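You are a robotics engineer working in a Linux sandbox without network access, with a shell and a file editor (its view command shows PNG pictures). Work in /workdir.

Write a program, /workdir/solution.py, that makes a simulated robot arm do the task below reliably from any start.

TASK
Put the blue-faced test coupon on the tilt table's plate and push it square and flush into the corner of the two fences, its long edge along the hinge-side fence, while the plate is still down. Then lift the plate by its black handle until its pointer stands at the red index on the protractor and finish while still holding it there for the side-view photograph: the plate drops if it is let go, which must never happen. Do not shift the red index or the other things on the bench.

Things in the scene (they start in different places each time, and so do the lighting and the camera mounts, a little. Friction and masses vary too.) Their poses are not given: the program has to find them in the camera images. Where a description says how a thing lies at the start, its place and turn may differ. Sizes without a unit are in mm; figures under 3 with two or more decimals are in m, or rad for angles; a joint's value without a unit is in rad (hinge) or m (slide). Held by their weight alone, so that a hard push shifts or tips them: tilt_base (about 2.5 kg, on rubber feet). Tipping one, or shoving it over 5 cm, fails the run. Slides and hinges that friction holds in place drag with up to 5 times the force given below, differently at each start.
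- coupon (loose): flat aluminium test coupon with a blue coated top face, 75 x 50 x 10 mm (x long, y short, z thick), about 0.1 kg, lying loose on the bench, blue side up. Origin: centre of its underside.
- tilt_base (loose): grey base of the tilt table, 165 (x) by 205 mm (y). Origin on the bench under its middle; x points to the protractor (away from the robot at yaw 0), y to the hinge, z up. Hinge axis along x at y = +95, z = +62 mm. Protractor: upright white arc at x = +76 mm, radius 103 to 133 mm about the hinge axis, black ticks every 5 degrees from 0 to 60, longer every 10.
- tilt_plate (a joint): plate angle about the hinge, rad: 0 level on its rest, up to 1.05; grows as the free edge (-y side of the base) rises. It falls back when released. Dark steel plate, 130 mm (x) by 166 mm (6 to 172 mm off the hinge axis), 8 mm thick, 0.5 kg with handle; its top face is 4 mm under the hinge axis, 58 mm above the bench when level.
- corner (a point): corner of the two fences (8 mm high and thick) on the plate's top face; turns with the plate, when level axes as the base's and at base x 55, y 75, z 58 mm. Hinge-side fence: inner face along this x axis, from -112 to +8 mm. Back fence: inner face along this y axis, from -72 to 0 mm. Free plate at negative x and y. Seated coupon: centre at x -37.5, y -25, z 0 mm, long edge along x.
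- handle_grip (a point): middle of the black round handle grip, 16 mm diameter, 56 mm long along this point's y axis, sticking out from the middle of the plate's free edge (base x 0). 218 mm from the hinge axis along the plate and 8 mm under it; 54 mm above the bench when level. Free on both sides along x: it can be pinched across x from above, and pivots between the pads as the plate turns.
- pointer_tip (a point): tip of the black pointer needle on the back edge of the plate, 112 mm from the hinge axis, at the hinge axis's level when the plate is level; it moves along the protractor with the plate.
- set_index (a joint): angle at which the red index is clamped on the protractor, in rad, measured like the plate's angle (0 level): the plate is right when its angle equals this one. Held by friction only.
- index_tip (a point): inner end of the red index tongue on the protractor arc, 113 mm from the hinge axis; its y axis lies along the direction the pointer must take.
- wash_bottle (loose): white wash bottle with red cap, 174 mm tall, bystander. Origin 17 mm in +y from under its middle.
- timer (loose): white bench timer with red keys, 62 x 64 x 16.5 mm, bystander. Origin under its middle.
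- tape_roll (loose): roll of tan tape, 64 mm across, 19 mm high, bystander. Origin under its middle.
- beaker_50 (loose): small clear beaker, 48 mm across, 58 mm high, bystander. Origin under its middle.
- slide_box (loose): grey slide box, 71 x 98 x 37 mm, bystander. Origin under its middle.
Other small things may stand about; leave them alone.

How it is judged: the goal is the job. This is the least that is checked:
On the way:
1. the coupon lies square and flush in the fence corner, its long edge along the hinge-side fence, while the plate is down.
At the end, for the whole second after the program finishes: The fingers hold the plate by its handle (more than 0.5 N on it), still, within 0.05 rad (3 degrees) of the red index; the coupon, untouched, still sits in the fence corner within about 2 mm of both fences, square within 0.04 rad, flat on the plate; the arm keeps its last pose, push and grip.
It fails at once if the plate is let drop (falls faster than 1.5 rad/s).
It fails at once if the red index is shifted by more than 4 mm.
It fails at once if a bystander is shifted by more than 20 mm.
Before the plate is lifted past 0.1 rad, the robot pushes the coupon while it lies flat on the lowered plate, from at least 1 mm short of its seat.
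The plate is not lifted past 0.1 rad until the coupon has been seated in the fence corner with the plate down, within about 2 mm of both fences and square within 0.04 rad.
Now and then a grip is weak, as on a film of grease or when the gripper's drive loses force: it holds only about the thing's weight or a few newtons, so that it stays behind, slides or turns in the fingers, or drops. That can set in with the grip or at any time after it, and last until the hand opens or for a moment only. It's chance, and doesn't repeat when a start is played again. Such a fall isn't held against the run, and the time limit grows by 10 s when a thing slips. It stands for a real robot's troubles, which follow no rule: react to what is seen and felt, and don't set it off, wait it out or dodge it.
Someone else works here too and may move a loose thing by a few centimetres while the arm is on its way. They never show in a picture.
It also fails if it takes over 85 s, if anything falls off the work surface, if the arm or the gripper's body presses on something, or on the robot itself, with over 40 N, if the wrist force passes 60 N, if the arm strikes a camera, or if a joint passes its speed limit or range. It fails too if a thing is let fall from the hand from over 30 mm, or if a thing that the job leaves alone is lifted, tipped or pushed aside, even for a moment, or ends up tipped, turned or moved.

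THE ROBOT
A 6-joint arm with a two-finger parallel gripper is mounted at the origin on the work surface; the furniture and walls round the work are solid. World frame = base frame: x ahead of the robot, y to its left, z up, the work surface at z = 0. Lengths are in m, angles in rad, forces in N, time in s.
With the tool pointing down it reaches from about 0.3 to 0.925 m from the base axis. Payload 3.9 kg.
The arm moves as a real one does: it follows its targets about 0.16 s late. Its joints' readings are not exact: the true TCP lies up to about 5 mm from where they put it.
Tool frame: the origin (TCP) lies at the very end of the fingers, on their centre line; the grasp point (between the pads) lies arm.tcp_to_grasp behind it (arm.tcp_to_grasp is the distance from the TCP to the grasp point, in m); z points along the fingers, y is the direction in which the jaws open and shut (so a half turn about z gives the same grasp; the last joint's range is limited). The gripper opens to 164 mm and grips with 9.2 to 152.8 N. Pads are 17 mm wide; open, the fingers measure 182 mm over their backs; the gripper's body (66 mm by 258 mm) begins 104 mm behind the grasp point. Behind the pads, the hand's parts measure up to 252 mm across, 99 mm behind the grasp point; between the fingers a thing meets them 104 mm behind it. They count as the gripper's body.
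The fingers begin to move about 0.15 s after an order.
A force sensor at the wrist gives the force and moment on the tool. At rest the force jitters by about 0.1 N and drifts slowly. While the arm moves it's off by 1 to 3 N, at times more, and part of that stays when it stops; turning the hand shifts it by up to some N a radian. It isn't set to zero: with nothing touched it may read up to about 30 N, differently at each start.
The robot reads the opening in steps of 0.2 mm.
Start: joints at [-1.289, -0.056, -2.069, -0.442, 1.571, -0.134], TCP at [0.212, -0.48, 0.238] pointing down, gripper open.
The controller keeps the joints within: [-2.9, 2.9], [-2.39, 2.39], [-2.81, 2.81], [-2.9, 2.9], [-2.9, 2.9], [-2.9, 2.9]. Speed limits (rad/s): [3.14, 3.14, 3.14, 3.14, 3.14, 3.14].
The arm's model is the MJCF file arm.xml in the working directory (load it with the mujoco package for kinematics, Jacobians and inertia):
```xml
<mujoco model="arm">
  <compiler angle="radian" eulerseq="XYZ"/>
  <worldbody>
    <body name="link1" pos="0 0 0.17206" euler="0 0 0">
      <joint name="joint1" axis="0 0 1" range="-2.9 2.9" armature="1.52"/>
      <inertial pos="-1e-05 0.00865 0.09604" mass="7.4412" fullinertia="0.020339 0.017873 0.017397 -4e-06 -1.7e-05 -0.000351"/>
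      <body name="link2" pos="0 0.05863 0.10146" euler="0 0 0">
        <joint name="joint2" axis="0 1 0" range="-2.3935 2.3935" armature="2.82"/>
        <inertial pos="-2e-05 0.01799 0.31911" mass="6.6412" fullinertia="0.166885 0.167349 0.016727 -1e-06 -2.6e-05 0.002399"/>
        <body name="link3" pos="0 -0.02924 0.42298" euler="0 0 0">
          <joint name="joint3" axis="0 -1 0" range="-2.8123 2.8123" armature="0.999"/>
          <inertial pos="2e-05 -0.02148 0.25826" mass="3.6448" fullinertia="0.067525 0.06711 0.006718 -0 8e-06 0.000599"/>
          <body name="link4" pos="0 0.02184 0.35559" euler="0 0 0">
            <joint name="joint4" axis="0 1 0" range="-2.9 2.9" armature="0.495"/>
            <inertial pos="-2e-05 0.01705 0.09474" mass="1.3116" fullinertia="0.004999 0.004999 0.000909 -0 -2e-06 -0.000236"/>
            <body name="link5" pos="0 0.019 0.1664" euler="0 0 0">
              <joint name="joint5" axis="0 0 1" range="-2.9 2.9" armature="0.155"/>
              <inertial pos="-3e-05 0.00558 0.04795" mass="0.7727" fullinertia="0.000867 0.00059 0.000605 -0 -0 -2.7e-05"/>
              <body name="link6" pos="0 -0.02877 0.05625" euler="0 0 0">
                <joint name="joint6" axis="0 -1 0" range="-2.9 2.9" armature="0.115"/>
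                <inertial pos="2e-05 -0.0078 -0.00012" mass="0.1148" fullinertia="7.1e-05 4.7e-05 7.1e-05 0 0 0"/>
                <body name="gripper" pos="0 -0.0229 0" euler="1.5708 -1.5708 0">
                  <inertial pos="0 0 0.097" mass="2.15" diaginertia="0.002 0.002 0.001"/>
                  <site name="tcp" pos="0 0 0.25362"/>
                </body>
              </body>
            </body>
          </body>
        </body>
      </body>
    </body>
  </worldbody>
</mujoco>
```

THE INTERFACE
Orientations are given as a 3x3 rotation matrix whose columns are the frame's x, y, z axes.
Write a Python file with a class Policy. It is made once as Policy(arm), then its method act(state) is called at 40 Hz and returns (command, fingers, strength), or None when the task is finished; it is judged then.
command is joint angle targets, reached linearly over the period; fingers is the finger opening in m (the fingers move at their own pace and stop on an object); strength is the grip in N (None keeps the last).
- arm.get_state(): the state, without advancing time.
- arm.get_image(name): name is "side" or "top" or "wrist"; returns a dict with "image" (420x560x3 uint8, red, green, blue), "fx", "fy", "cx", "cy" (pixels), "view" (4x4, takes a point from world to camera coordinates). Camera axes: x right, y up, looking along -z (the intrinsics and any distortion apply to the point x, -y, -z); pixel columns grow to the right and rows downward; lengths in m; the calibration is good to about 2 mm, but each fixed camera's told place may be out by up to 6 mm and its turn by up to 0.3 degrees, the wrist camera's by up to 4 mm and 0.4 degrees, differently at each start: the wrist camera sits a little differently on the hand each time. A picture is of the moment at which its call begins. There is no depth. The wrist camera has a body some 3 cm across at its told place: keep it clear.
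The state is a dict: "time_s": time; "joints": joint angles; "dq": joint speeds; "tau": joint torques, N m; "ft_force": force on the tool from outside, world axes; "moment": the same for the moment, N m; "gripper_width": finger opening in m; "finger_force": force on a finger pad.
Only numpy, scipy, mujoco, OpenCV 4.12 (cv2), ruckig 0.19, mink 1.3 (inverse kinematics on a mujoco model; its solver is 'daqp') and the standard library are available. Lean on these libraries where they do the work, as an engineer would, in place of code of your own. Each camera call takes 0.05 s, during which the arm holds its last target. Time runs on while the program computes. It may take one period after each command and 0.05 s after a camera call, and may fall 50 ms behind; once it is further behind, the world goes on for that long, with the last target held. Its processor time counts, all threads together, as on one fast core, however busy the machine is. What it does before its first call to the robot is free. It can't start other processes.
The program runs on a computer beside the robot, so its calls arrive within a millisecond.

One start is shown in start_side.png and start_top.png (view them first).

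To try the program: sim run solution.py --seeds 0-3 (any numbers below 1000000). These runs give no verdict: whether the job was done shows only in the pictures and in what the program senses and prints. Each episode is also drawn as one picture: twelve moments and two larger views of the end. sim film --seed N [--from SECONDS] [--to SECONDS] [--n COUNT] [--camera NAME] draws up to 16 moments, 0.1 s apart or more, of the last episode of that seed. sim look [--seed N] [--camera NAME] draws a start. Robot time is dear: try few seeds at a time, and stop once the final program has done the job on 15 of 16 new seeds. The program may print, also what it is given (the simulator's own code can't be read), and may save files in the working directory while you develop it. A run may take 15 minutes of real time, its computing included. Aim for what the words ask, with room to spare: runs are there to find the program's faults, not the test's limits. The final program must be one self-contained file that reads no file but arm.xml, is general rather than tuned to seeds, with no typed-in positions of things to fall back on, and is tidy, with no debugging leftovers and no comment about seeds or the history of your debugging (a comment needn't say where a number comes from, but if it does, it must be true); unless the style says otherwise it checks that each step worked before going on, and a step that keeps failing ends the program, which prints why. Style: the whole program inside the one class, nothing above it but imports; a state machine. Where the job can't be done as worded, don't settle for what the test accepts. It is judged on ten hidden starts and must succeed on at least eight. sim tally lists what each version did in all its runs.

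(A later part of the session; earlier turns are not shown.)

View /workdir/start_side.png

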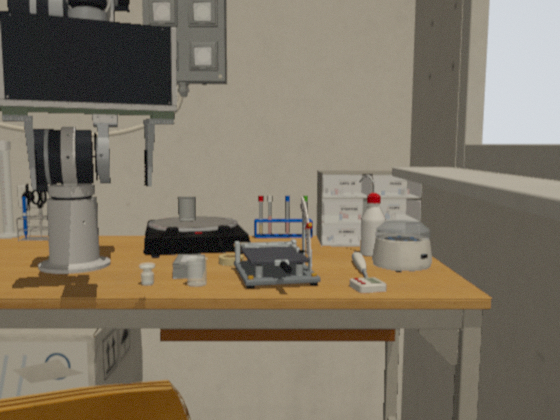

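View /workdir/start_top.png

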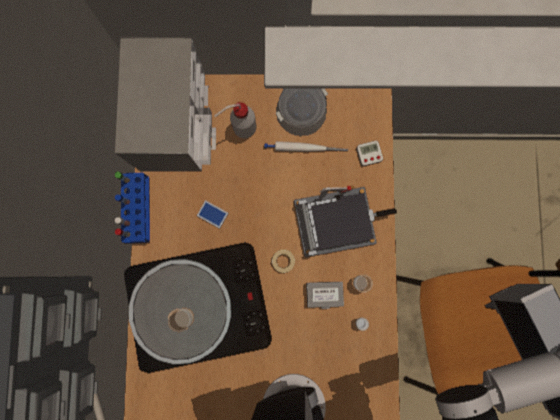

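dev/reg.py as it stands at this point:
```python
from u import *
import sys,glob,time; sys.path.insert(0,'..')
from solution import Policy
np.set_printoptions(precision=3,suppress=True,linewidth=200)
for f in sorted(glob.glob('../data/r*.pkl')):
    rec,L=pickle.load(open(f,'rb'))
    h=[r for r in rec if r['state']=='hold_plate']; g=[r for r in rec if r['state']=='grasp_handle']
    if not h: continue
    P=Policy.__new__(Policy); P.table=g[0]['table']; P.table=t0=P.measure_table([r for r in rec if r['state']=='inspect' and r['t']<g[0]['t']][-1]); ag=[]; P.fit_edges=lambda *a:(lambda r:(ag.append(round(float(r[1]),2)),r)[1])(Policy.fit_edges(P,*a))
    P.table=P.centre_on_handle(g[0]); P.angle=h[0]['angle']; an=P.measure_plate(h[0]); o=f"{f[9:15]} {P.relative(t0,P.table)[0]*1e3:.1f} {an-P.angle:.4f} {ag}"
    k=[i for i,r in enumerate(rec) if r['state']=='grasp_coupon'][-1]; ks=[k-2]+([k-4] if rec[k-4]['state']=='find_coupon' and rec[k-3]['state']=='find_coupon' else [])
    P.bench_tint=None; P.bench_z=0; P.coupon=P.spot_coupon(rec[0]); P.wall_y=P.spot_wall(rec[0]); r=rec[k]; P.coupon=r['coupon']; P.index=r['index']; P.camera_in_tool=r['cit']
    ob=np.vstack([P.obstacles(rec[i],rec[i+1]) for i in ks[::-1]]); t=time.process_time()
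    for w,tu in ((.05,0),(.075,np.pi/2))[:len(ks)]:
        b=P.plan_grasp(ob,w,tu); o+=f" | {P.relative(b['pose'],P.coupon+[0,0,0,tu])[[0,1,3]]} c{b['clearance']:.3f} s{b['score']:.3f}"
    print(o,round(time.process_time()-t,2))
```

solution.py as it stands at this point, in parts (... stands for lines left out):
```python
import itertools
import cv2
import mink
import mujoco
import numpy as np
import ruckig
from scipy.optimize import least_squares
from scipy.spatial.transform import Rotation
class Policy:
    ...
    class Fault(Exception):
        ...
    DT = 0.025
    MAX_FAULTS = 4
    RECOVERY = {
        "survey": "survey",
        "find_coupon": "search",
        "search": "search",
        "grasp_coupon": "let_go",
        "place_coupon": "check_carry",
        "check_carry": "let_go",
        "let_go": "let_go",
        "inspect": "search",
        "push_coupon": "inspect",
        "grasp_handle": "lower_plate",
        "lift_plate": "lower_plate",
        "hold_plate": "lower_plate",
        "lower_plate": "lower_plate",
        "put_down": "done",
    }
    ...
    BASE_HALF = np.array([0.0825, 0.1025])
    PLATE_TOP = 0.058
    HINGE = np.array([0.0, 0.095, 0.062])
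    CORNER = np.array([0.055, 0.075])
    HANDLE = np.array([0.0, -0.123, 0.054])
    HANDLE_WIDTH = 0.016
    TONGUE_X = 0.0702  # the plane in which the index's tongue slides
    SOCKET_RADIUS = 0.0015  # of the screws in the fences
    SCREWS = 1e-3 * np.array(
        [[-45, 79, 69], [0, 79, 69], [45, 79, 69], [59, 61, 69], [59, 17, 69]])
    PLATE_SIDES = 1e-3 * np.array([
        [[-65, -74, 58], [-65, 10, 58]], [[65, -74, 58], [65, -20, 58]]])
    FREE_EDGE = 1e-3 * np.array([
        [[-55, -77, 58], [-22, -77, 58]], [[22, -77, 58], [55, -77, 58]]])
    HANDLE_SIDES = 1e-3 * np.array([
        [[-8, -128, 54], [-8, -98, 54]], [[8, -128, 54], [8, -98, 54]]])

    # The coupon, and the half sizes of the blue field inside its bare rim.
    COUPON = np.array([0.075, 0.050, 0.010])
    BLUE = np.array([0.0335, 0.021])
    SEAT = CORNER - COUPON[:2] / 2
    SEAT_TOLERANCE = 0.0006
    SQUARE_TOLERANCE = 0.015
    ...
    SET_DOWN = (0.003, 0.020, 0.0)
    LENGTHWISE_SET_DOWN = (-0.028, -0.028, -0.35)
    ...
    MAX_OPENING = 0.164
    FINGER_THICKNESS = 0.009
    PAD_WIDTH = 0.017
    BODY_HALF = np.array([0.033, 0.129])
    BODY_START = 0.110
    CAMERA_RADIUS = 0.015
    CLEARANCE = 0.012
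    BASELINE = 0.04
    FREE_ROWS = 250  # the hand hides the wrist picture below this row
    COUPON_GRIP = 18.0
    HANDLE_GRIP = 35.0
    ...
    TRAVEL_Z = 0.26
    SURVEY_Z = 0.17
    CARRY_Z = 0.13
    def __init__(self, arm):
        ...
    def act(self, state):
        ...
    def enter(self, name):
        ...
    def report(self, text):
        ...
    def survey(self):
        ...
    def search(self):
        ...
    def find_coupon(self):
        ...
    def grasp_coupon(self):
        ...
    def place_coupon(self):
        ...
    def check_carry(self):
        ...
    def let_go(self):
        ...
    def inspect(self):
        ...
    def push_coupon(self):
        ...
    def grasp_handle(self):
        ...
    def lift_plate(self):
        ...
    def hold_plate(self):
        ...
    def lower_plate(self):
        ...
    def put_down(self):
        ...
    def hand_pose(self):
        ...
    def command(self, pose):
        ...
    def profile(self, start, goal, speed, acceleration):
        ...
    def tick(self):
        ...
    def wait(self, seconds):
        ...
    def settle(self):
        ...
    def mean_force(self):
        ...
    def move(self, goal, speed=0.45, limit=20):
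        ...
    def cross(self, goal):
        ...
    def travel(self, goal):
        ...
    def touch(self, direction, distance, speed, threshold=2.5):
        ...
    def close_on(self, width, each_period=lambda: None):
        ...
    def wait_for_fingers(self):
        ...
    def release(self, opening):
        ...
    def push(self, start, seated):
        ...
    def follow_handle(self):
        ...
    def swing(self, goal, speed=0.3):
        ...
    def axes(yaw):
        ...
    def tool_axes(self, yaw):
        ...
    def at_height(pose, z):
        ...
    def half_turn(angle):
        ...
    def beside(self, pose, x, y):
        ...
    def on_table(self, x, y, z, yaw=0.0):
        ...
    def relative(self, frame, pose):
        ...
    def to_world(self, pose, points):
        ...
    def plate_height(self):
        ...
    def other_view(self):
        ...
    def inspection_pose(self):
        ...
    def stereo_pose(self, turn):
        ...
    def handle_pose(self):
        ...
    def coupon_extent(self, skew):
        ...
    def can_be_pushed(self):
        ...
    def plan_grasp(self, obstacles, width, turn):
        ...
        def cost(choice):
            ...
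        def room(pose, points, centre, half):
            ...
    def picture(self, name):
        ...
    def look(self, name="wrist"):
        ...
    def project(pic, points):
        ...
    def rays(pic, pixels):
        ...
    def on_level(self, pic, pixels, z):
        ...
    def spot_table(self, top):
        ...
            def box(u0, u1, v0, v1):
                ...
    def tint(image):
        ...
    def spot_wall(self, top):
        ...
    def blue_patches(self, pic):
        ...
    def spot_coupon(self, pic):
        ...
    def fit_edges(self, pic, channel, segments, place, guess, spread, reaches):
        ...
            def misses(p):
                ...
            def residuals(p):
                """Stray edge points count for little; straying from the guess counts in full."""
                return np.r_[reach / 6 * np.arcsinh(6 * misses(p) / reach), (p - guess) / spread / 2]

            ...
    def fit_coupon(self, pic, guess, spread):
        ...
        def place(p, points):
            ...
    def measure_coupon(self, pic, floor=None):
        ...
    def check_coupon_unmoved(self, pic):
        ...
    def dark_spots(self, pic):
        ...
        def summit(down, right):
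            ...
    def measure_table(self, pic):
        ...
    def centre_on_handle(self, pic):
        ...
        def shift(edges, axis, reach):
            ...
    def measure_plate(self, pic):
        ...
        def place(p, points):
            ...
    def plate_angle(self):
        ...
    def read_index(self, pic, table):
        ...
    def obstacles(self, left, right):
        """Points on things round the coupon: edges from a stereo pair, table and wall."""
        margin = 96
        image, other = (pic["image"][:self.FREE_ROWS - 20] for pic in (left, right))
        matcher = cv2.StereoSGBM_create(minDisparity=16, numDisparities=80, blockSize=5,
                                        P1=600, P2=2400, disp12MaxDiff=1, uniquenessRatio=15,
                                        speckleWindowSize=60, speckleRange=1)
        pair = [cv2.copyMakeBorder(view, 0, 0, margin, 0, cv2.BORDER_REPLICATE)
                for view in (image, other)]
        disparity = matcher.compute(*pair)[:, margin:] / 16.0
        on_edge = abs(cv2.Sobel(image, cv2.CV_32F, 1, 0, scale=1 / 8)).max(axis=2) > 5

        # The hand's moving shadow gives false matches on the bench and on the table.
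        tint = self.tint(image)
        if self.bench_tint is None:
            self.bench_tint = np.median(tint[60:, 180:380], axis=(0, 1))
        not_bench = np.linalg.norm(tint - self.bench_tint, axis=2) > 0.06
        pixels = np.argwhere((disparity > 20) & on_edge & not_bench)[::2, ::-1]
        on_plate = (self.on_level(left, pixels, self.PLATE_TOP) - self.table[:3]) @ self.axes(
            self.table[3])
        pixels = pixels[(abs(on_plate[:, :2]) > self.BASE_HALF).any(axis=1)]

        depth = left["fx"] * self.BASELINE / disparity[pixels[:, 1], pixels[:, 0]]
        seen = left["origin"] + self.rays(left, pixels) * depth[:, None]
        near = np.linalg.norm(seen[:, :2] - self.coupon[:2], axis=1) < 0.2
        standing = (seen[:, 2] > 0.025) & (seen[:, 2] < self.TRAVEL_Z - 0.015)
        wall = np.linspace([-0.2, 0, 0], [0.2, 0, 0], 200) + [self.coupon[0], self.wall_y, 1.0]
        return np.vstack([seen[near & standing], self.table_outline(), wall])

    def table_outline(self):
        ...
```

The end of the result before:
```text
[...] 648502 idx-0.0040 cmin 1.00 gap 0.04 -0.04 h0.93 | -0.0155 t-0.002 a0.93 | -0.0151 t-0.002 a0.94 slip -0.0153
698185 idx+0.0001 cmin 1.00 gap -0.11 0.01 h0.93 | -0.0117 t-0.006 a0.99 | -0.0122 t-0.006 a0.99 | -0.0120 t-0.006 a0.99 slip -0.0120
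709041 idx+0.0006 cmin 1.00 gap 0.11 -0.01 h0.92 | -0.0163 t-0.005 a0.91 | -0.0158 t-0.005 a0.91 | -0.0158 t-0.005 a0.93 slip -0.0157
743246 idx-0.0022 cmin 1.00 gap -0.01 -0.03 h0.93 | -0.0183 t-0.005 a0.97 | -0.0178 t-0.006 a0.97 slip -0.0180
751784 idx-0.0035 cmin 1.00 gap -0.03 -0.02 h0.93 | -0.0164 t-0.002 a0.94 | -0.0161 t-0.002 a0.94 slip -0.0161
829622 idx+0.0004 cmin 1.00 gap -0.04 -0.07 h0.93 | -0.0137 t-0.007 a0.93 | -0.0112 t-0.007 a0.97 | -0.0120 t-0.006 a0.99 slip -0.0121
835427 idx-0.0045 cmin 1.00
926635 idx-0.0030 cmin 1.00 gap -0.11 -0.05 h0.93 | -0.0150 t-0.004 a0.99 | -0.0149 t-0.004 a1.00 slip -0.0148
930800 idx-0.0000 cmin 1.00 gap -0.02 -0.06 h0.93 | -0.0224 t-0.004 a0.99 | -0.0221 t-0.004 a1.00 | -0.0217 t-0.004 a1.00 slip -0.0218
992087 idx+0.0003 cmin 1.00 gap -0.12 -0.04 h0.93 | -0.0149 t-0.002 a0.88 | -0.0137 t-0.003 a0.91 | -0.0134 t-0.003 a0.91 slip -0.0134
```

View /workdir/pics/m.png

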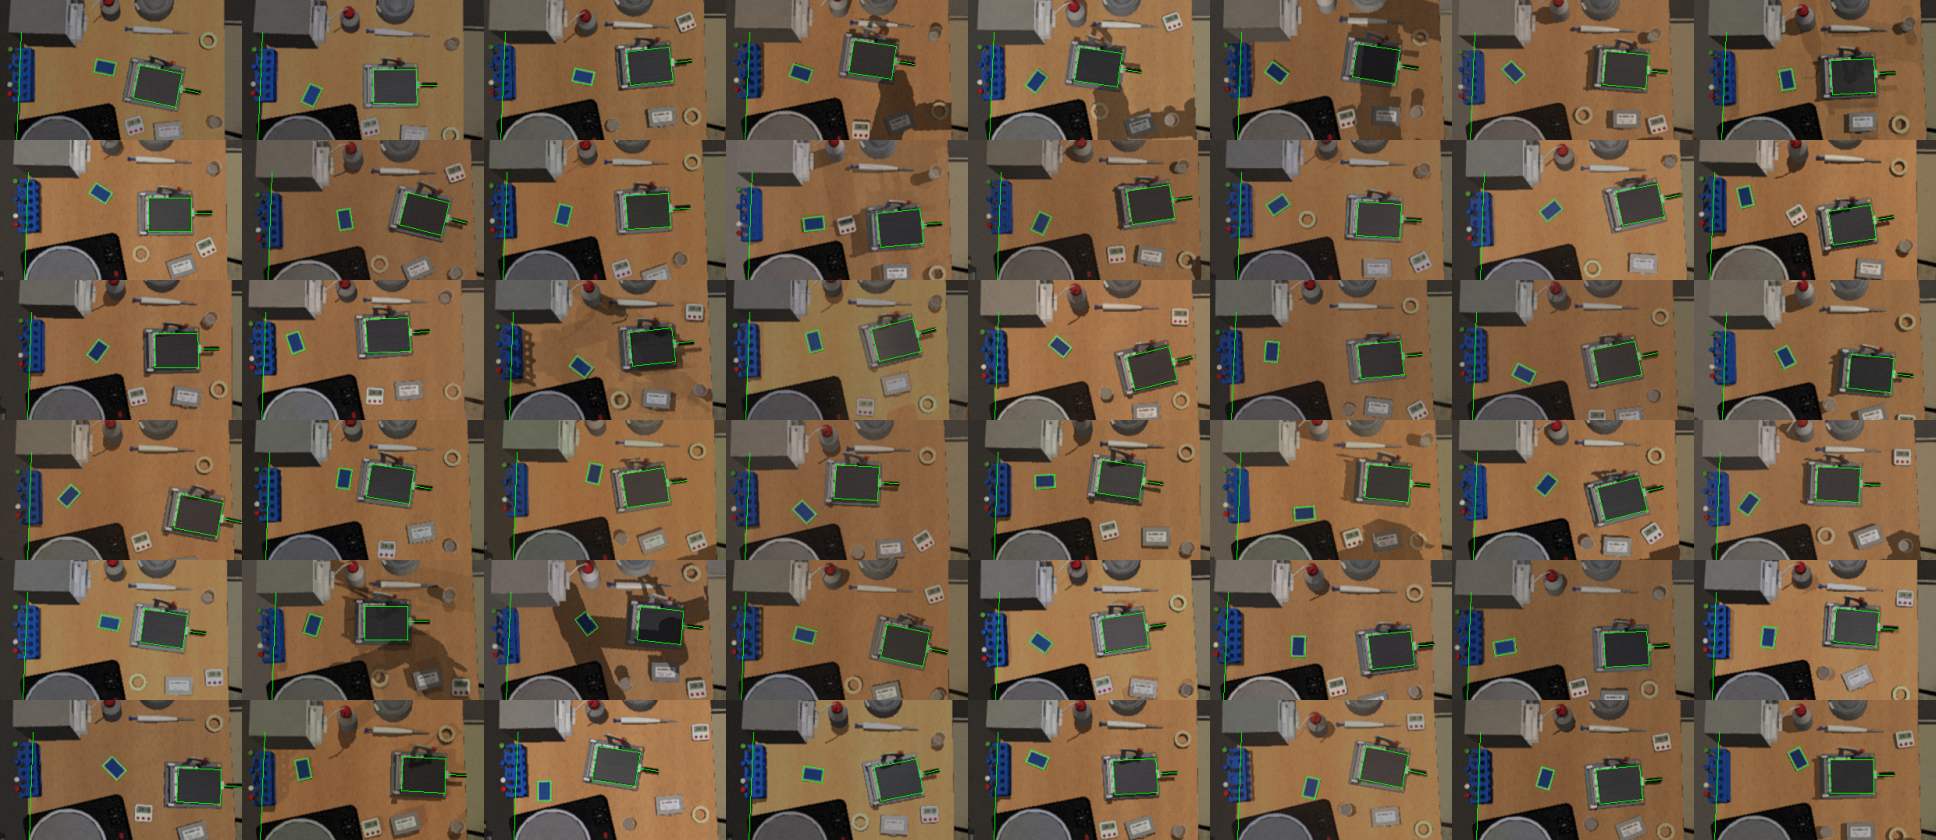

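```bash
cd /workdir/dev; python reg.py | sed 's/\[0\.9[^|]*//' > /tmp/before; cd ..; cat > dev/ed9.py <<'E'
exec(open('dev/ed.py').read())
rep('''        standing = (seen[:, 2] > 0.025) & (seen[:, 2] < self.TRAVEL_Z - 0.015)
''','''        on_coupon = abs((seen - self.coupon[:3]) @ self.axes(self.coupon[3])) < self.COUPON / 2 + [
            0.006, 0.006, 0.03]
        standing = ((seen[:, 2] > self.table[2] + 0.011) & (seen[:, 2] < self.TRAVEL_Z - 0.015)
                    & ~on_coupon.all(axis=1))
''')
rep('''        on_coupon = abs((seen - self.coupon[:3]) @ self.axes(self.coupon[3])) < self.COUPON / 2 + [
            0.006, 0.006, 0.03]
''','''        from_coupon = (seen - self.coupon[:3]) @ self.axes(self.coupon[3])
        on_coupon = abs(from_coupon) < self.COUPON / 2 + [0.006, 0.006, 0.03]
''')
rep('''    PLATE_SIDES = 1e-3 * np.array([
        [[-65, -74, 58], [-65, 10, 58]], [[65, -74, 58], [65, -20, 58]]])''','''    PLATE_SIDES = 1e-3 * np.array([  # the bright bench makes the plate look a little narrow
        [[-64.8, -74, 58], [-64.8, 10, 58]], [[64.8, -74, 58], [64.8, -20, 58]]])''')
rep('''                return np.r_[reach / 6 * np.arcsinh(6 * misses(p) / reach), (p - guess) / spread / 2]
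''','''                softened = reach / 6 * np.arcsinh(6 * misses(p) / reach)
                return np.r_[softened, 0.5 * (p - guess) / spread]
''')
open('solution.py','w').write(s)
E
python dev/ed9.py; cd dev; python reg.py | sed 's/\[0\.9[^|]*//' > /tmp/after; paste -d'\n' /tmp/before /tmp/after; cd ..; awk 'length>100{print FILENAME": "FNR}' solution.py; sed -n '520,$p' solution.py
```

```text
019393 2.8 -0.0163 | [0. 0. 0.] c0.034 s0.018 0.0
019393 2.8 -0.0122 | [0. 0. 0.] c0.034 s0.018 0.0
046302 1.5 -0.0175 | [-0.    0.01  0.  ] c0.018 s0.017 0.0
046302 1.5 -0.0130 | [-0.    0.01  0.  ] c0.018 s0.017 0.0
072597 1.9 -0.0127 | [0. 0. 0.] c0.041 s0.018 0.0
072597 1.9 -0.0081 | [0. 0. 0.] c0.041 s0.018 0.0
131883 2.4 -0.0102 | [0.   0.02 0.  ] c0.020 s0.016 0.0
131883 2.4 -0.0051 | [0.   0.02 0.  ] c0.020 s0.016 0.0
173758 2.3 -0.0140 | [ 0.01  0.04 -0.2 ] c-0.021 s-0.120 | [ 0.   0.  -0.2] c0.020 s0.005 0.38
173758 2.3 -0.0091 | [ 0.01  0.04 -0.2 ] c-0.021 s-0.120 | [ 0.   0.  -0.2] c0.020 s0.005 0.38
320150 1.2 -0.0131 | [0.01 0.04 0.  ] c0.003 s-0.013 | [-0.   -0.01  0.  ] c0.018 s0.017 0.2
320150 1.2 -0.0085 | [0.01 0.04 0.  ] c0.003 s-0.013 | [-0.   -0.01  0.  ] c0.018 s0.017 0.21
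492930 2.4 -0.0187 | [0.    0.025 0.   ] c0.015 s0.012 0.01
492930 2.4 -0.0144 | [0.    0.025 0.   ] c0.015 s0.012 0.01
508950 1.9 -0.0155 | [-0.01  0.04  0.2 ] c-0.003 s-0.046 | [0.    0.005 0.   ] c0.018 s0.018 0.29
508950 1.9 -0.0103 | [-0.01  0.04  0.2 ] c-0.003 s-0.046 | [0.    0.005 0.   ] c0.018 s0.018 0.3
604924 1.4 -0.0150 | [-0.    0.01  0.  ] c0.010 s0.009 0.03
604924 1.4 -0.0102 | [-0.    0.01  0.  ] c0.010 s0.009 0.03
606769 1.8 -0.0204 | [0. 0. 0.] c0.055 s0.018 0.0
606769 1.8 -0.0159 | [0. 0. 0.] c0.055 s0.018 0.0
636184 1.7 -0.0182 | [0. 0. 0.] c0.036 s0.018 0.0
636184 1.7 -0.0141 | [0. 0. 0.] c0.036 s0.018 0.0
639716 2.7 -0.0150 | [-0.    0.01  0.  ] c0.016 s0.015 0.0
639716 2.7 -0.0101 | [-0.    0.01  0.  ] c0.016 s0.015 0.01
648502 1.5 -0.0155 | [0. 0. 0.] c0.044 s0.018 0.0
648502 1.5 -0.0108 | [0. 0. 0.] c0.042 s0.018 0.0
698185 2.5 -0.0122 | [0.01 0.04 0.1 ] c0.013 s-0.002 | [0.01 0.03 0.  ] c0.009 s0.000 0.35
698185 2.5 -0.0074 | [0.01 0.04 0.1 ] c0.013 s-0.002 | [0.01 0.03 0.  ] c0.009 s0.000 0.37
709041 2.4 -0.0158 | [0.01 0.01 0.2 ] c0.015 s-0.002 | [-0.01  0.03  0.1 ] c-0.022 s-0.115 0.48
709041 2.4 -0.0115 | [0.01 0.01 0.2 ] c0.015 s-0.002 | [-0.01  0.03  0.1 ] c-0.022 s-0.115 0.49
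743246 1.5 -0.0183 | [0. 0. 0.] c0.040 s0.018 0.0
743246 1.5 -0.0138 | [0. 0. 0.] c0.040 s0.018 0.0
751784 1.7 -0.0164 | [0. 0. 0.] c0.025 s0.018 0.0
751784 1.7 -0.0117 | [0. 0. 0.] c0.025 s0.018 0.0
829622 1.0 -0.0126 | [-0.    0.01  0.  ] c0.020 s0.017 0.0
829622 1.0 -0.0084 | [-0.    0.01  0.  ] c0.020 s0.017 0.0
926635 1.7 -0.0150 | [0. 0. 0.] c0.039 s0.018 0.0
926635 1.7 -0.0102 | [0. 0. 0.] c0.039 s0.018 0.0
930800 2.1 -0.0221 | [0.   0.04 0.  ] c0.004 s-0.003 | [ 0.01 -0.03  0.  ] c-0.001 s-0.027 0.52
930800 2.1 -0.0172 | [0.   0.04 0.  ] c0.004 s-0.003 | [ 0.01 -0.03  0.  ] c-0.001 s-0.027 0.52
992087 1.3 -0.0137 | [0.01  0.005 0.   ] c0.007 s0.001 | [0.01 0.03 0.  ] c0.017 s0.008 0.18
992087 1.3 -0.0089 | [0.01  0.005 0.   ] c0.007 s0.001 | [0.01 0.03 0.  ] c0.017 s0.008 0.18

    def release(self, opening):
        self.held_width, self.opening = None, min(opening, self.MAX_OPENING)
        yield from self.wait_for_fingers()

    def push(self, start, seated):
        """One stroke over the plate, from start until the coupon meets a fence."""
        begin, end = (self.on_table(*xy, self.plate_height() + 0.003) for xy in (start, seated))
        direction = (end - begin) / np.linalg.norm(end - begin)
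        above = self.plate_height() + 0.018
        yield from self.move(self.at_height(begin, above))
        yield from self.wait_for_fingers()
        yield from self.move(begin, 0.04, limit=8)
        yield from self.move(end - 0.0035 * direction, 0.035, limit=8)
        contact = yield from self.touch(direction[:3], 0.011, 0.004, 4.0)
        yield from self.move(self.target - 0.003 * direction)
        yield from self.move(self.at_height(self.target, above))
        if contact is None:
            raise self.Fault("the push met no fence")

    def follow_handle(self):
        """Put the hand on the handle's arc, yielding to sideways and radial force."""
        axes = self.axes(self.table[3])
        spoke = Rotation.from_rotvec(-self.angle * axes[:, 0]).apply(
            self.level_hand[:3] - self.pivot)
        free = np.array([axes[:, 0], spoke / np.linalg.norm(spoke)])
        force = free @ (self.sensed["ft_force"] - self.tare)
        self.give += 0.0003 * self.DT * (force - np.clip(force, -2.5, 2.5))
        self.give = np.clip(self.give, -0.008, 0.008)
        self.command(np.r_[self.pivot + spoke + self.give @ free, self.level_hand[3]])

    def swing(self, goal, speed=0.3):
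        """Turn the plate by its handle."""
        for (self.angle,) in self.profile([self.angle], [goal], [speed], [1.0]):
            self.follow_handle()
            yield from self.tick()
            if np.linalg.norm(self.sensed["ft_force"] - self.tare) > 25:
                raise self.Fault("the plate is stuck")

    # ---------------------------------------------------------------- geometry

    @staticmethod
    def axes(yaw):
        c, s = np.cos(yaw), np.sin(yaw)
        return np.array([[c, -s, 0], [s, c, 0], [0, 0, 1]])

    def tool_axes(self, yaw):
        return self.axes(yaw) * [1, -1, -1]

    @staticmethod
    def at_height(pose, z):
        return np.r_[pose[:2], z, pose[3]]

    @staticmethod
    def half_turn(angle):
        return (angle + np.pi / 2) % np.pi - np.pi / 2

    def beside(self, pose, x, y):
        return pose + np.r_[self.axes(pose[3]) @ [x, y, 0], 0]

    def on_table(self, x, y, z, yaw=0.0):
        return self.at_height(self.beside(self.table, x, y), z) + [0, 0, 0, yaw]

    def relative(self, frame, pose):
        return np.r_[(pose - frame)[:3] @ self.axes(frame[3]), self.half_turn(pose[3] - frame[3])]

    def to_world(self, pose, points):
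        return points @ self.axes(pose[3]).T + pose[:3]

    def plate_height(self):
        return self.bench_z + self.PLATE_TOP

    def other_view(self):
        """A small shift after each fault, so that a failed look is not simply repeated."""
        return 0.008 * (sum(self.faults.values()) % 3)

    def inspection_pose(self):
        return self.on_table(-0.063, 0.025 - self.other_view(), self.CARRY_Z)

    def stereo_pose(self, turn):
        """Puts the wrist camera over the coupon, half the baseline to one side."""
        above = np.r_[self.coupon[:2], self.TRAVEL_Z, self.half_turn(self.coupon[3] + turn)]
        x, y, _ = self.camera_in_tool
        pose = self.beside(above, 0.02 - x, y + self.BASELINE / 2)
        reach = max(abs(self.axes(pose[3])[1, :2]) @ self.BODY_HALF, x + self.CAMERA_RADIUS)
        pose[1] = min(pose[1], self.wall_y - reach - 1.5 * self.CLEARANCE)
        return pose

    def handle_pose(self):
        under_plate = self.PLATE_TOP - self.HANDLE[2] + self.arm.tcp_to_grasp + 0.002
        return self.on_table(*self.HANDLE[:2], self.plate_height() - under_plate, np.pi / 2)

    def coupon_extent(self, skew):
        return abs(self.axes(skew)[:2, :2]) @ self.COUPON[:2] / 2

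    def can_be_pushed(self):
        local = self.relative(self.table, self.coupon)
        inside = local[:2] + self.coupon_extent(local[3]) < self.CORNER + 0.004
        return (inside.all() and (local[:2] > [-0.04, -0.04]).all()
                and abs(local[2] - self.PLATE_TOP) < 0.012 and abs(local[3]) < 0.6)

    def plan_grasp(self, obstacles, width, turn):
        """The grasp of the given width that best keeps the hand clear of the obstacles.

        Near something tall the hand stands off centre or a little askew, and the
        closing fingers draw the coupon in along the bench.
        """
        def cost(choice):
            flip, twist, x, y = np.abs(choice)
            return 0.001 * flip + 0.05 * twist + 0.6 * x + 0.1 * y

        def room(pose, points, centre, half):
            outside = abs((points - pose[:2]) @ self.axes(pose[3])[:2, :2] - centre) - half
            distance = (np.linalg.norm(np.maximum(outside, 0), axis=1)
                        + np.minimum(outside.max(axis=1), 0))
            return np.partition(np.r_[distance, [1.0] * 3], 2)[2]  # two points may be strays

        camera = self.camera_in_tool * [1, -1, -1]
        at_fingers, at_body, at_camera = (
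            obstacles[obstacles[:, 2] > self.coupon[2] + z, :2]
            for z in (0.005, self.BODY_START - 0.01, camera[2] - 0.03))
        heading = np.arctan2(self.coupon[1], self.coupon[0])
        sideways = np.arange(-8, 9) * 0.005 if self.coupon[2] == self.bench_z else [0.0]
        choices = itertools.product((0, np.pi, -np.pi), np.linspace(-0.2, 0.2, 5),
                                    (0, -0.01, 0.01), sideways)
        ample, best = 1.5 * self.CLEARANCE, dict(score=-np.inf)
        for flip, twist, x, y in sorted(choices, key=cost):
            penalty = cost((flip, twist, x, y))
            if ample - penalty < best["score"]:
                break
            yaw = self.half_turn(self.coupon[3] + turn) + flip + twist
            opening = width + 2 * abs(y) + 0.022
            if opening > self.MAX_OPENING or abs(yaw - heading) > 2.6:
                continue
            pose = self.beside(np.r_[self.coupon[:3], yaw], x, y)
            fingers = [self.PAD_WIDTH / 2, opening / 2 + self.FINGER_THICKNESS]
            clearance = min(room(pose, at_fingers, 0, fingers),
                            room(pose, at_body, 0, self.BODY_HALF),
                            room(pose, at_camera, camera[:2], self.CAMERA_RADIUS))
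            score = min(clearance, ample) + 3 * min(clearance - 0.005, 0) - penalty
            if score > best["score"]:
                best = dict(pose=pose, width=width, opening=opening, offset=x,
                            clearance=clearance, score=score)
        return best

    # -------------------------------------------------------------- perception

    def picture(self, name):
        pic = dict(self.arm.get_image(name))
        pose = np.linalg.inv(pic["view"])
        pic["axes"], pic["origin"] = pose[:3, :3], pose[:3, 3]
        if name == "wrist":
            hand = self.hand_pose()
            tool = self.tool_axes(hand[3])
            pic["origin"] = pic["origin"] + tool @ self.camera_shift
            self.camera_in_tool = (pic["origin"] - hand[:3]) @ tool
        return pic

    def look(self, name="wrist"):
        yield from self.settle()
        return self.picture(name)

    @staticmethod
    def project(pic, points):
        x, y, z = ((points - pic["origin"]) @ pic["axes"]).T
        return np.c_[pic["cx"] - pic["fx"] * x / z, pic["cy"] + pic["fy"] * y / z]

    @staticmethod
    def rays(pic, pixels):
        return np.c_[(pixels[:, 0] - pic["cx"]) / pic["fx"],
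                     (pic["cy"] - pixels[:, 1]) / pic["fy"], -np.ones(len(pixels))] @ pic["axes"].T

    def on_level(self, pic, pixels, z):
        rays = self.rays(pic, pixels)
        return pic["origin"] + rays * (z - pic["origin"][2]) / rays[:, 2:]

    def spot_table(self, top):
        """Rough pose from a plan view: bright fences, a dark plate and a black handle."""
        cell = 0.003
        x, y = np.meshgrid(np.arange(0.25, 0.9, cell), np.arange(-0.45, 0.45, cell))
        pixels = self.project(top, np.c_[x.ravel(), y.ravel(), np.full(x.size, self.PLATE_TOP)])
        plan = cv2.remap(top["image"], pixels.reshape(*x.shape, 2).astype(np.float32), None,
                         cv2.INTER_LINEAR)
        plan = np.sqrt(plan.max(axis=2).astype(np.float32))
        grid = np.stack(np.meshgrid(*[np.arange(-55, 56) * cell * 1e3] * 2), axis=-1)
        best_score, best = 0.0, None
        for yaw in np.arange(-0.8, 0.81, 0.05):
            u, v = np.moveaxis(grid @ self.axes(yaw)[:2, :2], -1, 0)

            def box(u0, u1, v0, v1):
                inside = ((u > u0) & (u < u1) & (v > v0) & (v < v1)).astype(np.float32)
                return inside / inside.sum()

            plate, handle = box(-60, 50, -72, 70), box(-7, 7, -150, -97)
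            contrasts = [box(-57, 63, 75, 83) - box(-57, 52, 63, 72),
                         box(55, 63, 3, 83) - box(44, 52, 3, 72),
                         box(-22, -10, -150, -100) - handle,
                         box(10, 22, -150, -100) - handle,
                         box(-16, 16, -88, -78) - plate]
            score = np.prod([np.maximum(cv2.filter2D(plan, -1, k), 0) for k in contrasts], axis=0)
            peak = np.unravel_index(score.argmax(), score.shape)
            if score[peak] > best_score:
                best_score, best = score[peak], np.array([x[peak], y[peak], 0.0, yaw])
        if best is None:
            raise self.Fault("the tilt table is not in the top picture")
        return best

    @staticmethod
    def tint(image):
        """Colour without brightness, so that shadows hardly show."""
        return (image + 1.0) / (image + 1.0).sum(axis=2, keepdims=True)

    def spot_wall(self, top):
        """The y of the bench's left edge, along which a wall runs."""
        tint = self.tint(cv2.blur(top["image"], (3, 3)))
        turns = np.linspace(0, 2 * np.pi, 60)
        ring = self.coupon[:3] + 0.06 * np.c_[np.cos(turns), np.sin(turns), 0 * turns]
        columns, rows = self.project(top, ring).round().astype(int).T
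        bench = np.linalg.norm(tint - np.median(tint[rows, columns], axis=0), axis=2) < 0.05
        bench = cv2.morphologyEx(bench.astype(np.uint8), cv2.MORPH_OPEN, np.ones((5, 5)))
        x, y, _ = self.on_level(top, np.argwhere(bench)[:, ::-1], 0.0).T
        strips = np.floor(x / 0.01)
        return np.percentile([y[strips == k].max() for k in np.unique(strips[(x > 0) & (x < 0.7)])],
                             85)

    def blue_patches(self, pic):
        """Outlines of the blue regions, in pixels; glare makes the blue pale."""
        red, green, blue = cv2.split(cv2.blur(pic["image"], (2, 2)).astype(np.float32))
        patches = []
        for ratio in (1.08, 1.2, 1.6):
            mask = (blue > ratio * red + 3) & (blue > 1.1 * green)
            outlines, _ = cv2.findContours(mask.astype(np.uint8), cv2.RETR_EXTERNAL,
                                           cv2.CHAIN_APPROX_NONE)
            patches += [o[:, 0] - 0.5 for o in outlines if cv2.contourArea(o) > 80]
        return patches

    def spot_coupon(self, pic):
        """Rough pose of the blue patch that best matches the coupon's face."""
        best_misfit, best = 0.35, None
        for outline, z in itertools.product(self.blue_patches(pic), (0.0, self.PLATE_TOP)):
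            flat = self.on_level(pic, outline, z + self.COUPON[2])[:, :2].astype(np.float32)
            centre, size, angle = cv2.minAreaRect(flat)
            misfit = (abs(np.sort(size)[::-1] / (2 * self.BLUE) - 1).sum()
                      + 1 - cv2.contourArea(flat) / max(np.prod(size), 1e-6))
            if misfit < best_misfit:
                yaw = np.radians(angle if size[0] > size[1] else angle + 90)
                best_misfit, best = misfit, np.r_[centre, z, self.half_turn(yaw)]
        if best is None:
            raise self.Fault("the coupon's blue face is not in view")
        return best

    def fit_edges(self, pic, channel, segments, place, guess, spread, reaches):
        """Fit a model's straight edges to the picture.

        place(parameters, points) puts model points in the world; spread is how far
        each parameter may be from the guess. Returns the parameters and the share
        of the edges in view that agree with them.
        """
        counts = [int(np.linalg.norm(b - a) / 0.002) for a, b in segments]
        points = np.vstack([np.linspace(a, b, n) for (a, b), n in zip(segments, counts)])
        ahead = points + 0.01 * np.repeat(segments[:, 1] - segments[:, 0], counts, axis=0)
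        image, guess, spread = channel.astype(np.float32), np.array(guess), np.array(spread)
        fit = guess
        for reach in reaches:
            pixels = self.project(pic, place(fit, points))
            along = self.project(pic, place(fit, ahead)) - pixels
            normals = along[:, ::-1] * [1, -1] / np.linalg.norm(along, axis=1, keepdims=True)
            offsets = np.arange(-reach - 1, reach + 1.01, 0.125)
            scan = (pixels[:, None] + offsets[:, None] * normals[:, None]).astype(np.float32)
            values = cv2.remap(image, scan, None, cv2.INTER_CUBIC).reshape(*scan.shape[:2], -1)
            steps = np.linalg.norm(values[:, 16:] - values[:, :-16], axis=2)
            in_view = ((pixels > reach + 2)
                       & (pixels < [image.shape[1] - reach - 2, self.FREE_ROWS])).all(axis=1)
            used = in_view & (steps.max(axis=1) > 10)
            if used.sum() < 12:
                return fit, 0.0
            found = pixels + offsets[steps.argmax(axis=1) + 8, None] * normals

            def misses(p):
                return ((self.project(pic, place(p, points)) - found) * normals)[used].sum(axis=1)

            def residuals(p):
                """Stray edge points count for little; straying from the guess counts in full."""
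                softened = reach / 6 * np.arcsinh(6 * misses(p) / reach)
                return np.r_[softened, 0.5 * (p - guess) / spread]

            fit = least_squares(residuals, fit, x_scale=spread, max_nfev=15).x
        return fit, (abs(misses(fit)) < 0.8).sum() / in_view.sum()

    def fit_coupon(self, pic, guess, spread):
        """Fit (x, y, z, yaw, roll, pitch) of the coupon to its blue field."""
        corners = np.c_[np.array([[1, 1], [-1, 1], [-1, -1], [1, -1]]) * self.BLUE,
                        np.full(4, self.COUPON[2])]
        sides = np.roll(corners, -1, axis=0) - corners
        segments = np.stack([corners + 0.06 * sides, corners + 0.94 * sides], axis=1)

        def place(p, points):
            return Rotation.from_euler("ZYX", p[[3, 5, 4]]).apply(points) + p[:3]

        red_over_blue = pic["image"][..., 0] - 0.4 * pic["image"][..., 2]
        return self.fit_edges(pic, red_over_blue, segments, place, np.r_[guess, 0, 0],
                              spread, (5, 3, 1.5))

    def measure_coupon(self, pic, floor=None):
        """Pose of the coupon and whether it lies flat; floor is its height if known."""
        guess = self.spot_coupon(pic)
        spread = [0.02, 0.02, 0.05, 0.2, 0.15, 0.15]
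        if floor is not None:
            guess, spread = self.at_height(self.coupon, floor), [0.02, 0.02, 1e-5, 0.2, 1e-4, 1e-4]
        fit, agreement = self.fit_coupon(pic, guess, spread)
        if agreement < 0.6:
            raise self.Fault("the coupon's outline is unclear")
        return fit[:4], np.hypot(*fit[4:]) < 0.2

    def check_coupon_unmoved(self, pic):
        fit, agreement = self.fit_coupon(pic, self.coupon, [0.01, 0.01, 0.01, 0.1, 0.05, 0.05])
        if agreement < 0.6 or np.linalg.norm((fit[:4] - self.coupon)[:2]) > 0.005:
            raise self.Fault("the coupon has moved")

    def dark_spots(self, pic):
        """Centres of round dark spots of the size that a screw socket would have."""
        shade = np.log(pic["image"][:self.FREE_ROWS].max(axis=2) + np.float32(10))
        socket = pic["fx"] * self.SOCKET_RADIUS / (pic["origin"][2] - self.SCREWS[0, 2])
        radius = np.hypot(*np.mgrid[-5:6, -5:6])
        head = (radius < 2 * socket).astype(np.float32)
        head /= head.sum()
        pattern = np.clip(radius - socket + 0.5, 0, 1).astype(np.float32)
        pattern -= (pattern * head).sum()
        pattern /= np.sqrt((pattern ** 2 * head).sum())
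        response = cv2.filter2D(shade, -1, pattern * head)
        variance = cv2.filter2D(shade ** 2, -1, head) - cv2.filter2D(shade, -1, head) ** 2
        peaks = ((response == cv2.dilate(response, np.ones((5, 5)))) & (response > 0.12)
                 & (response ** 2 > 0.42 * variance))
        rows, columns = (np.argwhere(peaks[5:-5, 5:-5]) + 5).T

        def summit(down, right):
            before, at, after = (response[rows + k * down, columns + k * right] for k in (-1, 0, 1))
            return 0.5 * (after - before) / np.maximum(2 * at - before - after, 1e-6)

        return np.c_[columns + summit(0, 1), rows + summit(1, 0)]

    def measure_table(self, pic):
        """Pose of the level table from the dark sockets of its five fence screws."""
        spots = self.dark_spots(pic)

        # Any two spots taken for two screws give a pose; keep the one that finds most.
        flat = self.on_level(pic, spots, self.SCREWS[0, 2])[:, :2] @ [1, 1j]
        screws = self.SCREWS[:, :2] @ [1, 1j]
        best_cost, match = np.inf, None
        for a, b in ((1, 4), (0, 3), (2, 4)):
            turns = (flat[:, None] - flat) / (screws[a] - screws[b])
            likely = (abs(abs(turns) - 1) < 0.04) & (abs(np.angle(turns) - self.table[3]) < 0.4)
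            for i, j in np.argwhere(likely):
                errors = abs((flat[i] + turns[i, j] * (screws - screws[a]))[:, None] - flat)
                cost = np.minimum(errors.min(axis=1), 0.002).sum()
                if cost < best_cost:
                    best_cost, match = cost, (errors.argmin(axis=1), errors.min(axis=1) < 0.002)
        if match is None or match[1].sum() < 4:
            raise self.Fault("the fence screws are not in view")
        pixels, model = spots[match[0][match[1]]], self.SCREWS[match[1]]
        return least_squares(
            lambda p: (self.project(pic, self.to_world(p, model)) - pixels).ravel(), self.table).x

    def centre_on_handle(self, pic):
        """The table's pose, shifted to where the handle and the free edge are seen."""
        def shift(edges, axis, reach):
            fit, agreement = self.fit_edges(
                pic, pic["image"], edges,
                lambda p, points: self.to_world(self.table, points + p[0] * np.eye(3)[axis]),
                [0.0], [0.003], (reach, 3, 1.5))
            return fit[0] if agreement > 0.4 else None

        x, y = shift(self.HANDLE_SIDES, 0, 8), shift(self.FREE_EDGE, 1, 5)
        if x is None:
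            raise self.Fault("the handle is not where it should be")
        return self.beside(self.table, x, y or 0.0)

    def measure_plate(self, pic):
        """Angle of the raised plate, from its two sides."""
        def place(p, points):
            angle, shift, turn = p
            raised = Rotation.from_rotvec([-angle, 0, 0]).apply(points - self.HINGE) + self.HINGE
            return self.to_world(self.beside(self.table, shift, 0) + [0, 0, 0, turn], raised)

        # Mostly by tint: the plate's shadow on the bench has a stronger edge than the plate.
        channels = np.dstack([400 * self.tint(pic["image"]), 0.2 * pic["image"][..., 1]])
        fits = [self.fit_edges(pic, channels, self.PLATE_SIDES, place, [start, 0, 0],
                               [0.1, 0.002, 0.003], (5, 3, 1.5))
                for start in (self.angle - 0.01, self.angle - 0.04)]
        fit, agreement = max(fits, key=lambda result: result[1])
        if agreement < 0.5:
            raise self.Fault("the plate is not where it should be")
        return fit[0]

    def plate_angle(self):
        yield from self.wait(0.2)
        return self.measure_plate((yield from self.look()))

    def read_index(self, pic, table):
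        """Angle of the red tongue about the hinge, in the plane in which it slides."""
        red, green, blue = cv2.split(pic["image"].astype(np.float32))
        pixels = np.argwhere((red > 1.8 * np.maximum(green, blue)) & (red > 40))[:, ::-1]
        axes = self.axes(table[3])
        origin, rays = (pic["origin"] - table[:3]) @ axes, self.rays(pic, pixels) @ axes
        _, y, z = (origin + rays * (self.TONGUE_X - origin[0]) / rays[:, :1] - self.HINGE).T
        radius, angle = np.hypot(y, z), np.arctan2(z, -y)
        tongue = (radius > 0.111) & (radius < 0.128) & (angle > 0.05) & (angle < 1.1)
        if tongue.sum() < 12 or np.ptp(np.percentile(angle[tongue], [25, 75])) > 0.07:
            raise self.Fault("the red index cannot be read")
        return np.median(angle[tongue])

    def obstacles(self, left, right):
        """Points on things round the coupon: edges from a stereo pair, table and wall."""
        margin = 96
        image, other = (pic["image"][:self.FREE_ROWS - 20] for pic in (left, right))
        matcher = cv2.StereoSGBM_create(minDisparity=16, numDisparities=80, blockSize=5,
                                        P1=600, P2=2400, disp12MaxDiff=1, uniquenessRatio=15,
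                                        speckleWindowSize=60, speckleRange=1)
        pair = [cv2.copyMakeBorder(view, 0, 0, margin, 0, cv2.BORDER_REPLICATE)
                for view in (image, other)]
        disparity = matcher.compute(*pair)[:, margin:] / 16.0
        on_edge = abs(cv2.Sobel(image, cv2.CV_32F, 1, 0, scale=1 / 8)).max(axis=2) > 5

        # The hand's moving shadow gives false matches on the bench and on the table.
        tint = self.tint(image)
        if self.bench_tint is None:
            self.bench_tint = np.median(tint[60:, 180:380], axis=(0, 1))
        not_bench = np.linalg.norm(tint - self.bench_tint, axis=2) > 0.06
        pixels = np.argwhere((disparity > 20) & on_edge & not_bench)[::2, ::-1]
        on_plate = (self.on_level(left, pixels, self.PLATE_TOP) - self.table[:3]) @ self.axes(
            self.table[3])
        pixels = pixels[(abs(on_plate[:, :2]) > self.BASE_HALF).any(axis=1)]

        depth = left["fx"] * self.BASELINE / disparity[pixels[:, 1], pixels[:, 0]]
        seen = left["origin"] + self.rays(left, pixels) * depth[:, None]
        near = np.linalg.norm(seen[:, :2] - self.coupon[:2], axis=1) < 0.2
        from_coupon = (seen - self.coupon[:3]) @ self.axes(self.coupon[3])
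        on_coupon = abs(from_coupon) < self.COUPON / 2 + [0.006, 0.006, 0.03]
        standing = ((seen[:, 2] > self.table[2] + 0.011) & (seen[:, 2] < self.TRAVEL_Z - 0.015)
                    & ~on_coupon.all(axis=1))
        wall = np.linspace([-0.2, 0, 0], [0.2, 0, 0], 200) + [self.coupon[0], self.wall_y, 1.0]
        return np.vstack([seen[near & standing], self.table_outline(), wall])

    def table_outline(self):
        """Points round the table's base, along its fences and on its protractor."""
        x, y = self.BASE_HALF
        rim = [[x, y, 0.058], [-x, y, 0.058], [-x, -y, 0.058], [x, -y, 0.058], [x, y, 0.058]]
        lines = list(zip(rim, rim[1:])) + [([-0.057, 0.075, 0.069], [0.055, 0.075, 0.069]),
                                           ([0.055, 0.003, 0.069], [0.055, 0.075, 0.069])]
        arc = [[x, -r * np.cos(a), r * np.sin(a)] for x in (0.068, 0.084)
               for a in np.linspace(0, 1.1, 60)
               for r in (0.133, 0.158 if abs(a - self.index) < 0.08 else 0.103)]
        points = np.vstack([np.linspace(a, b, 100) for a, b in lines] + [self.HINGE + arc])
        return self.to_world(self.at_height(self.table, self.bench_z), points)
```

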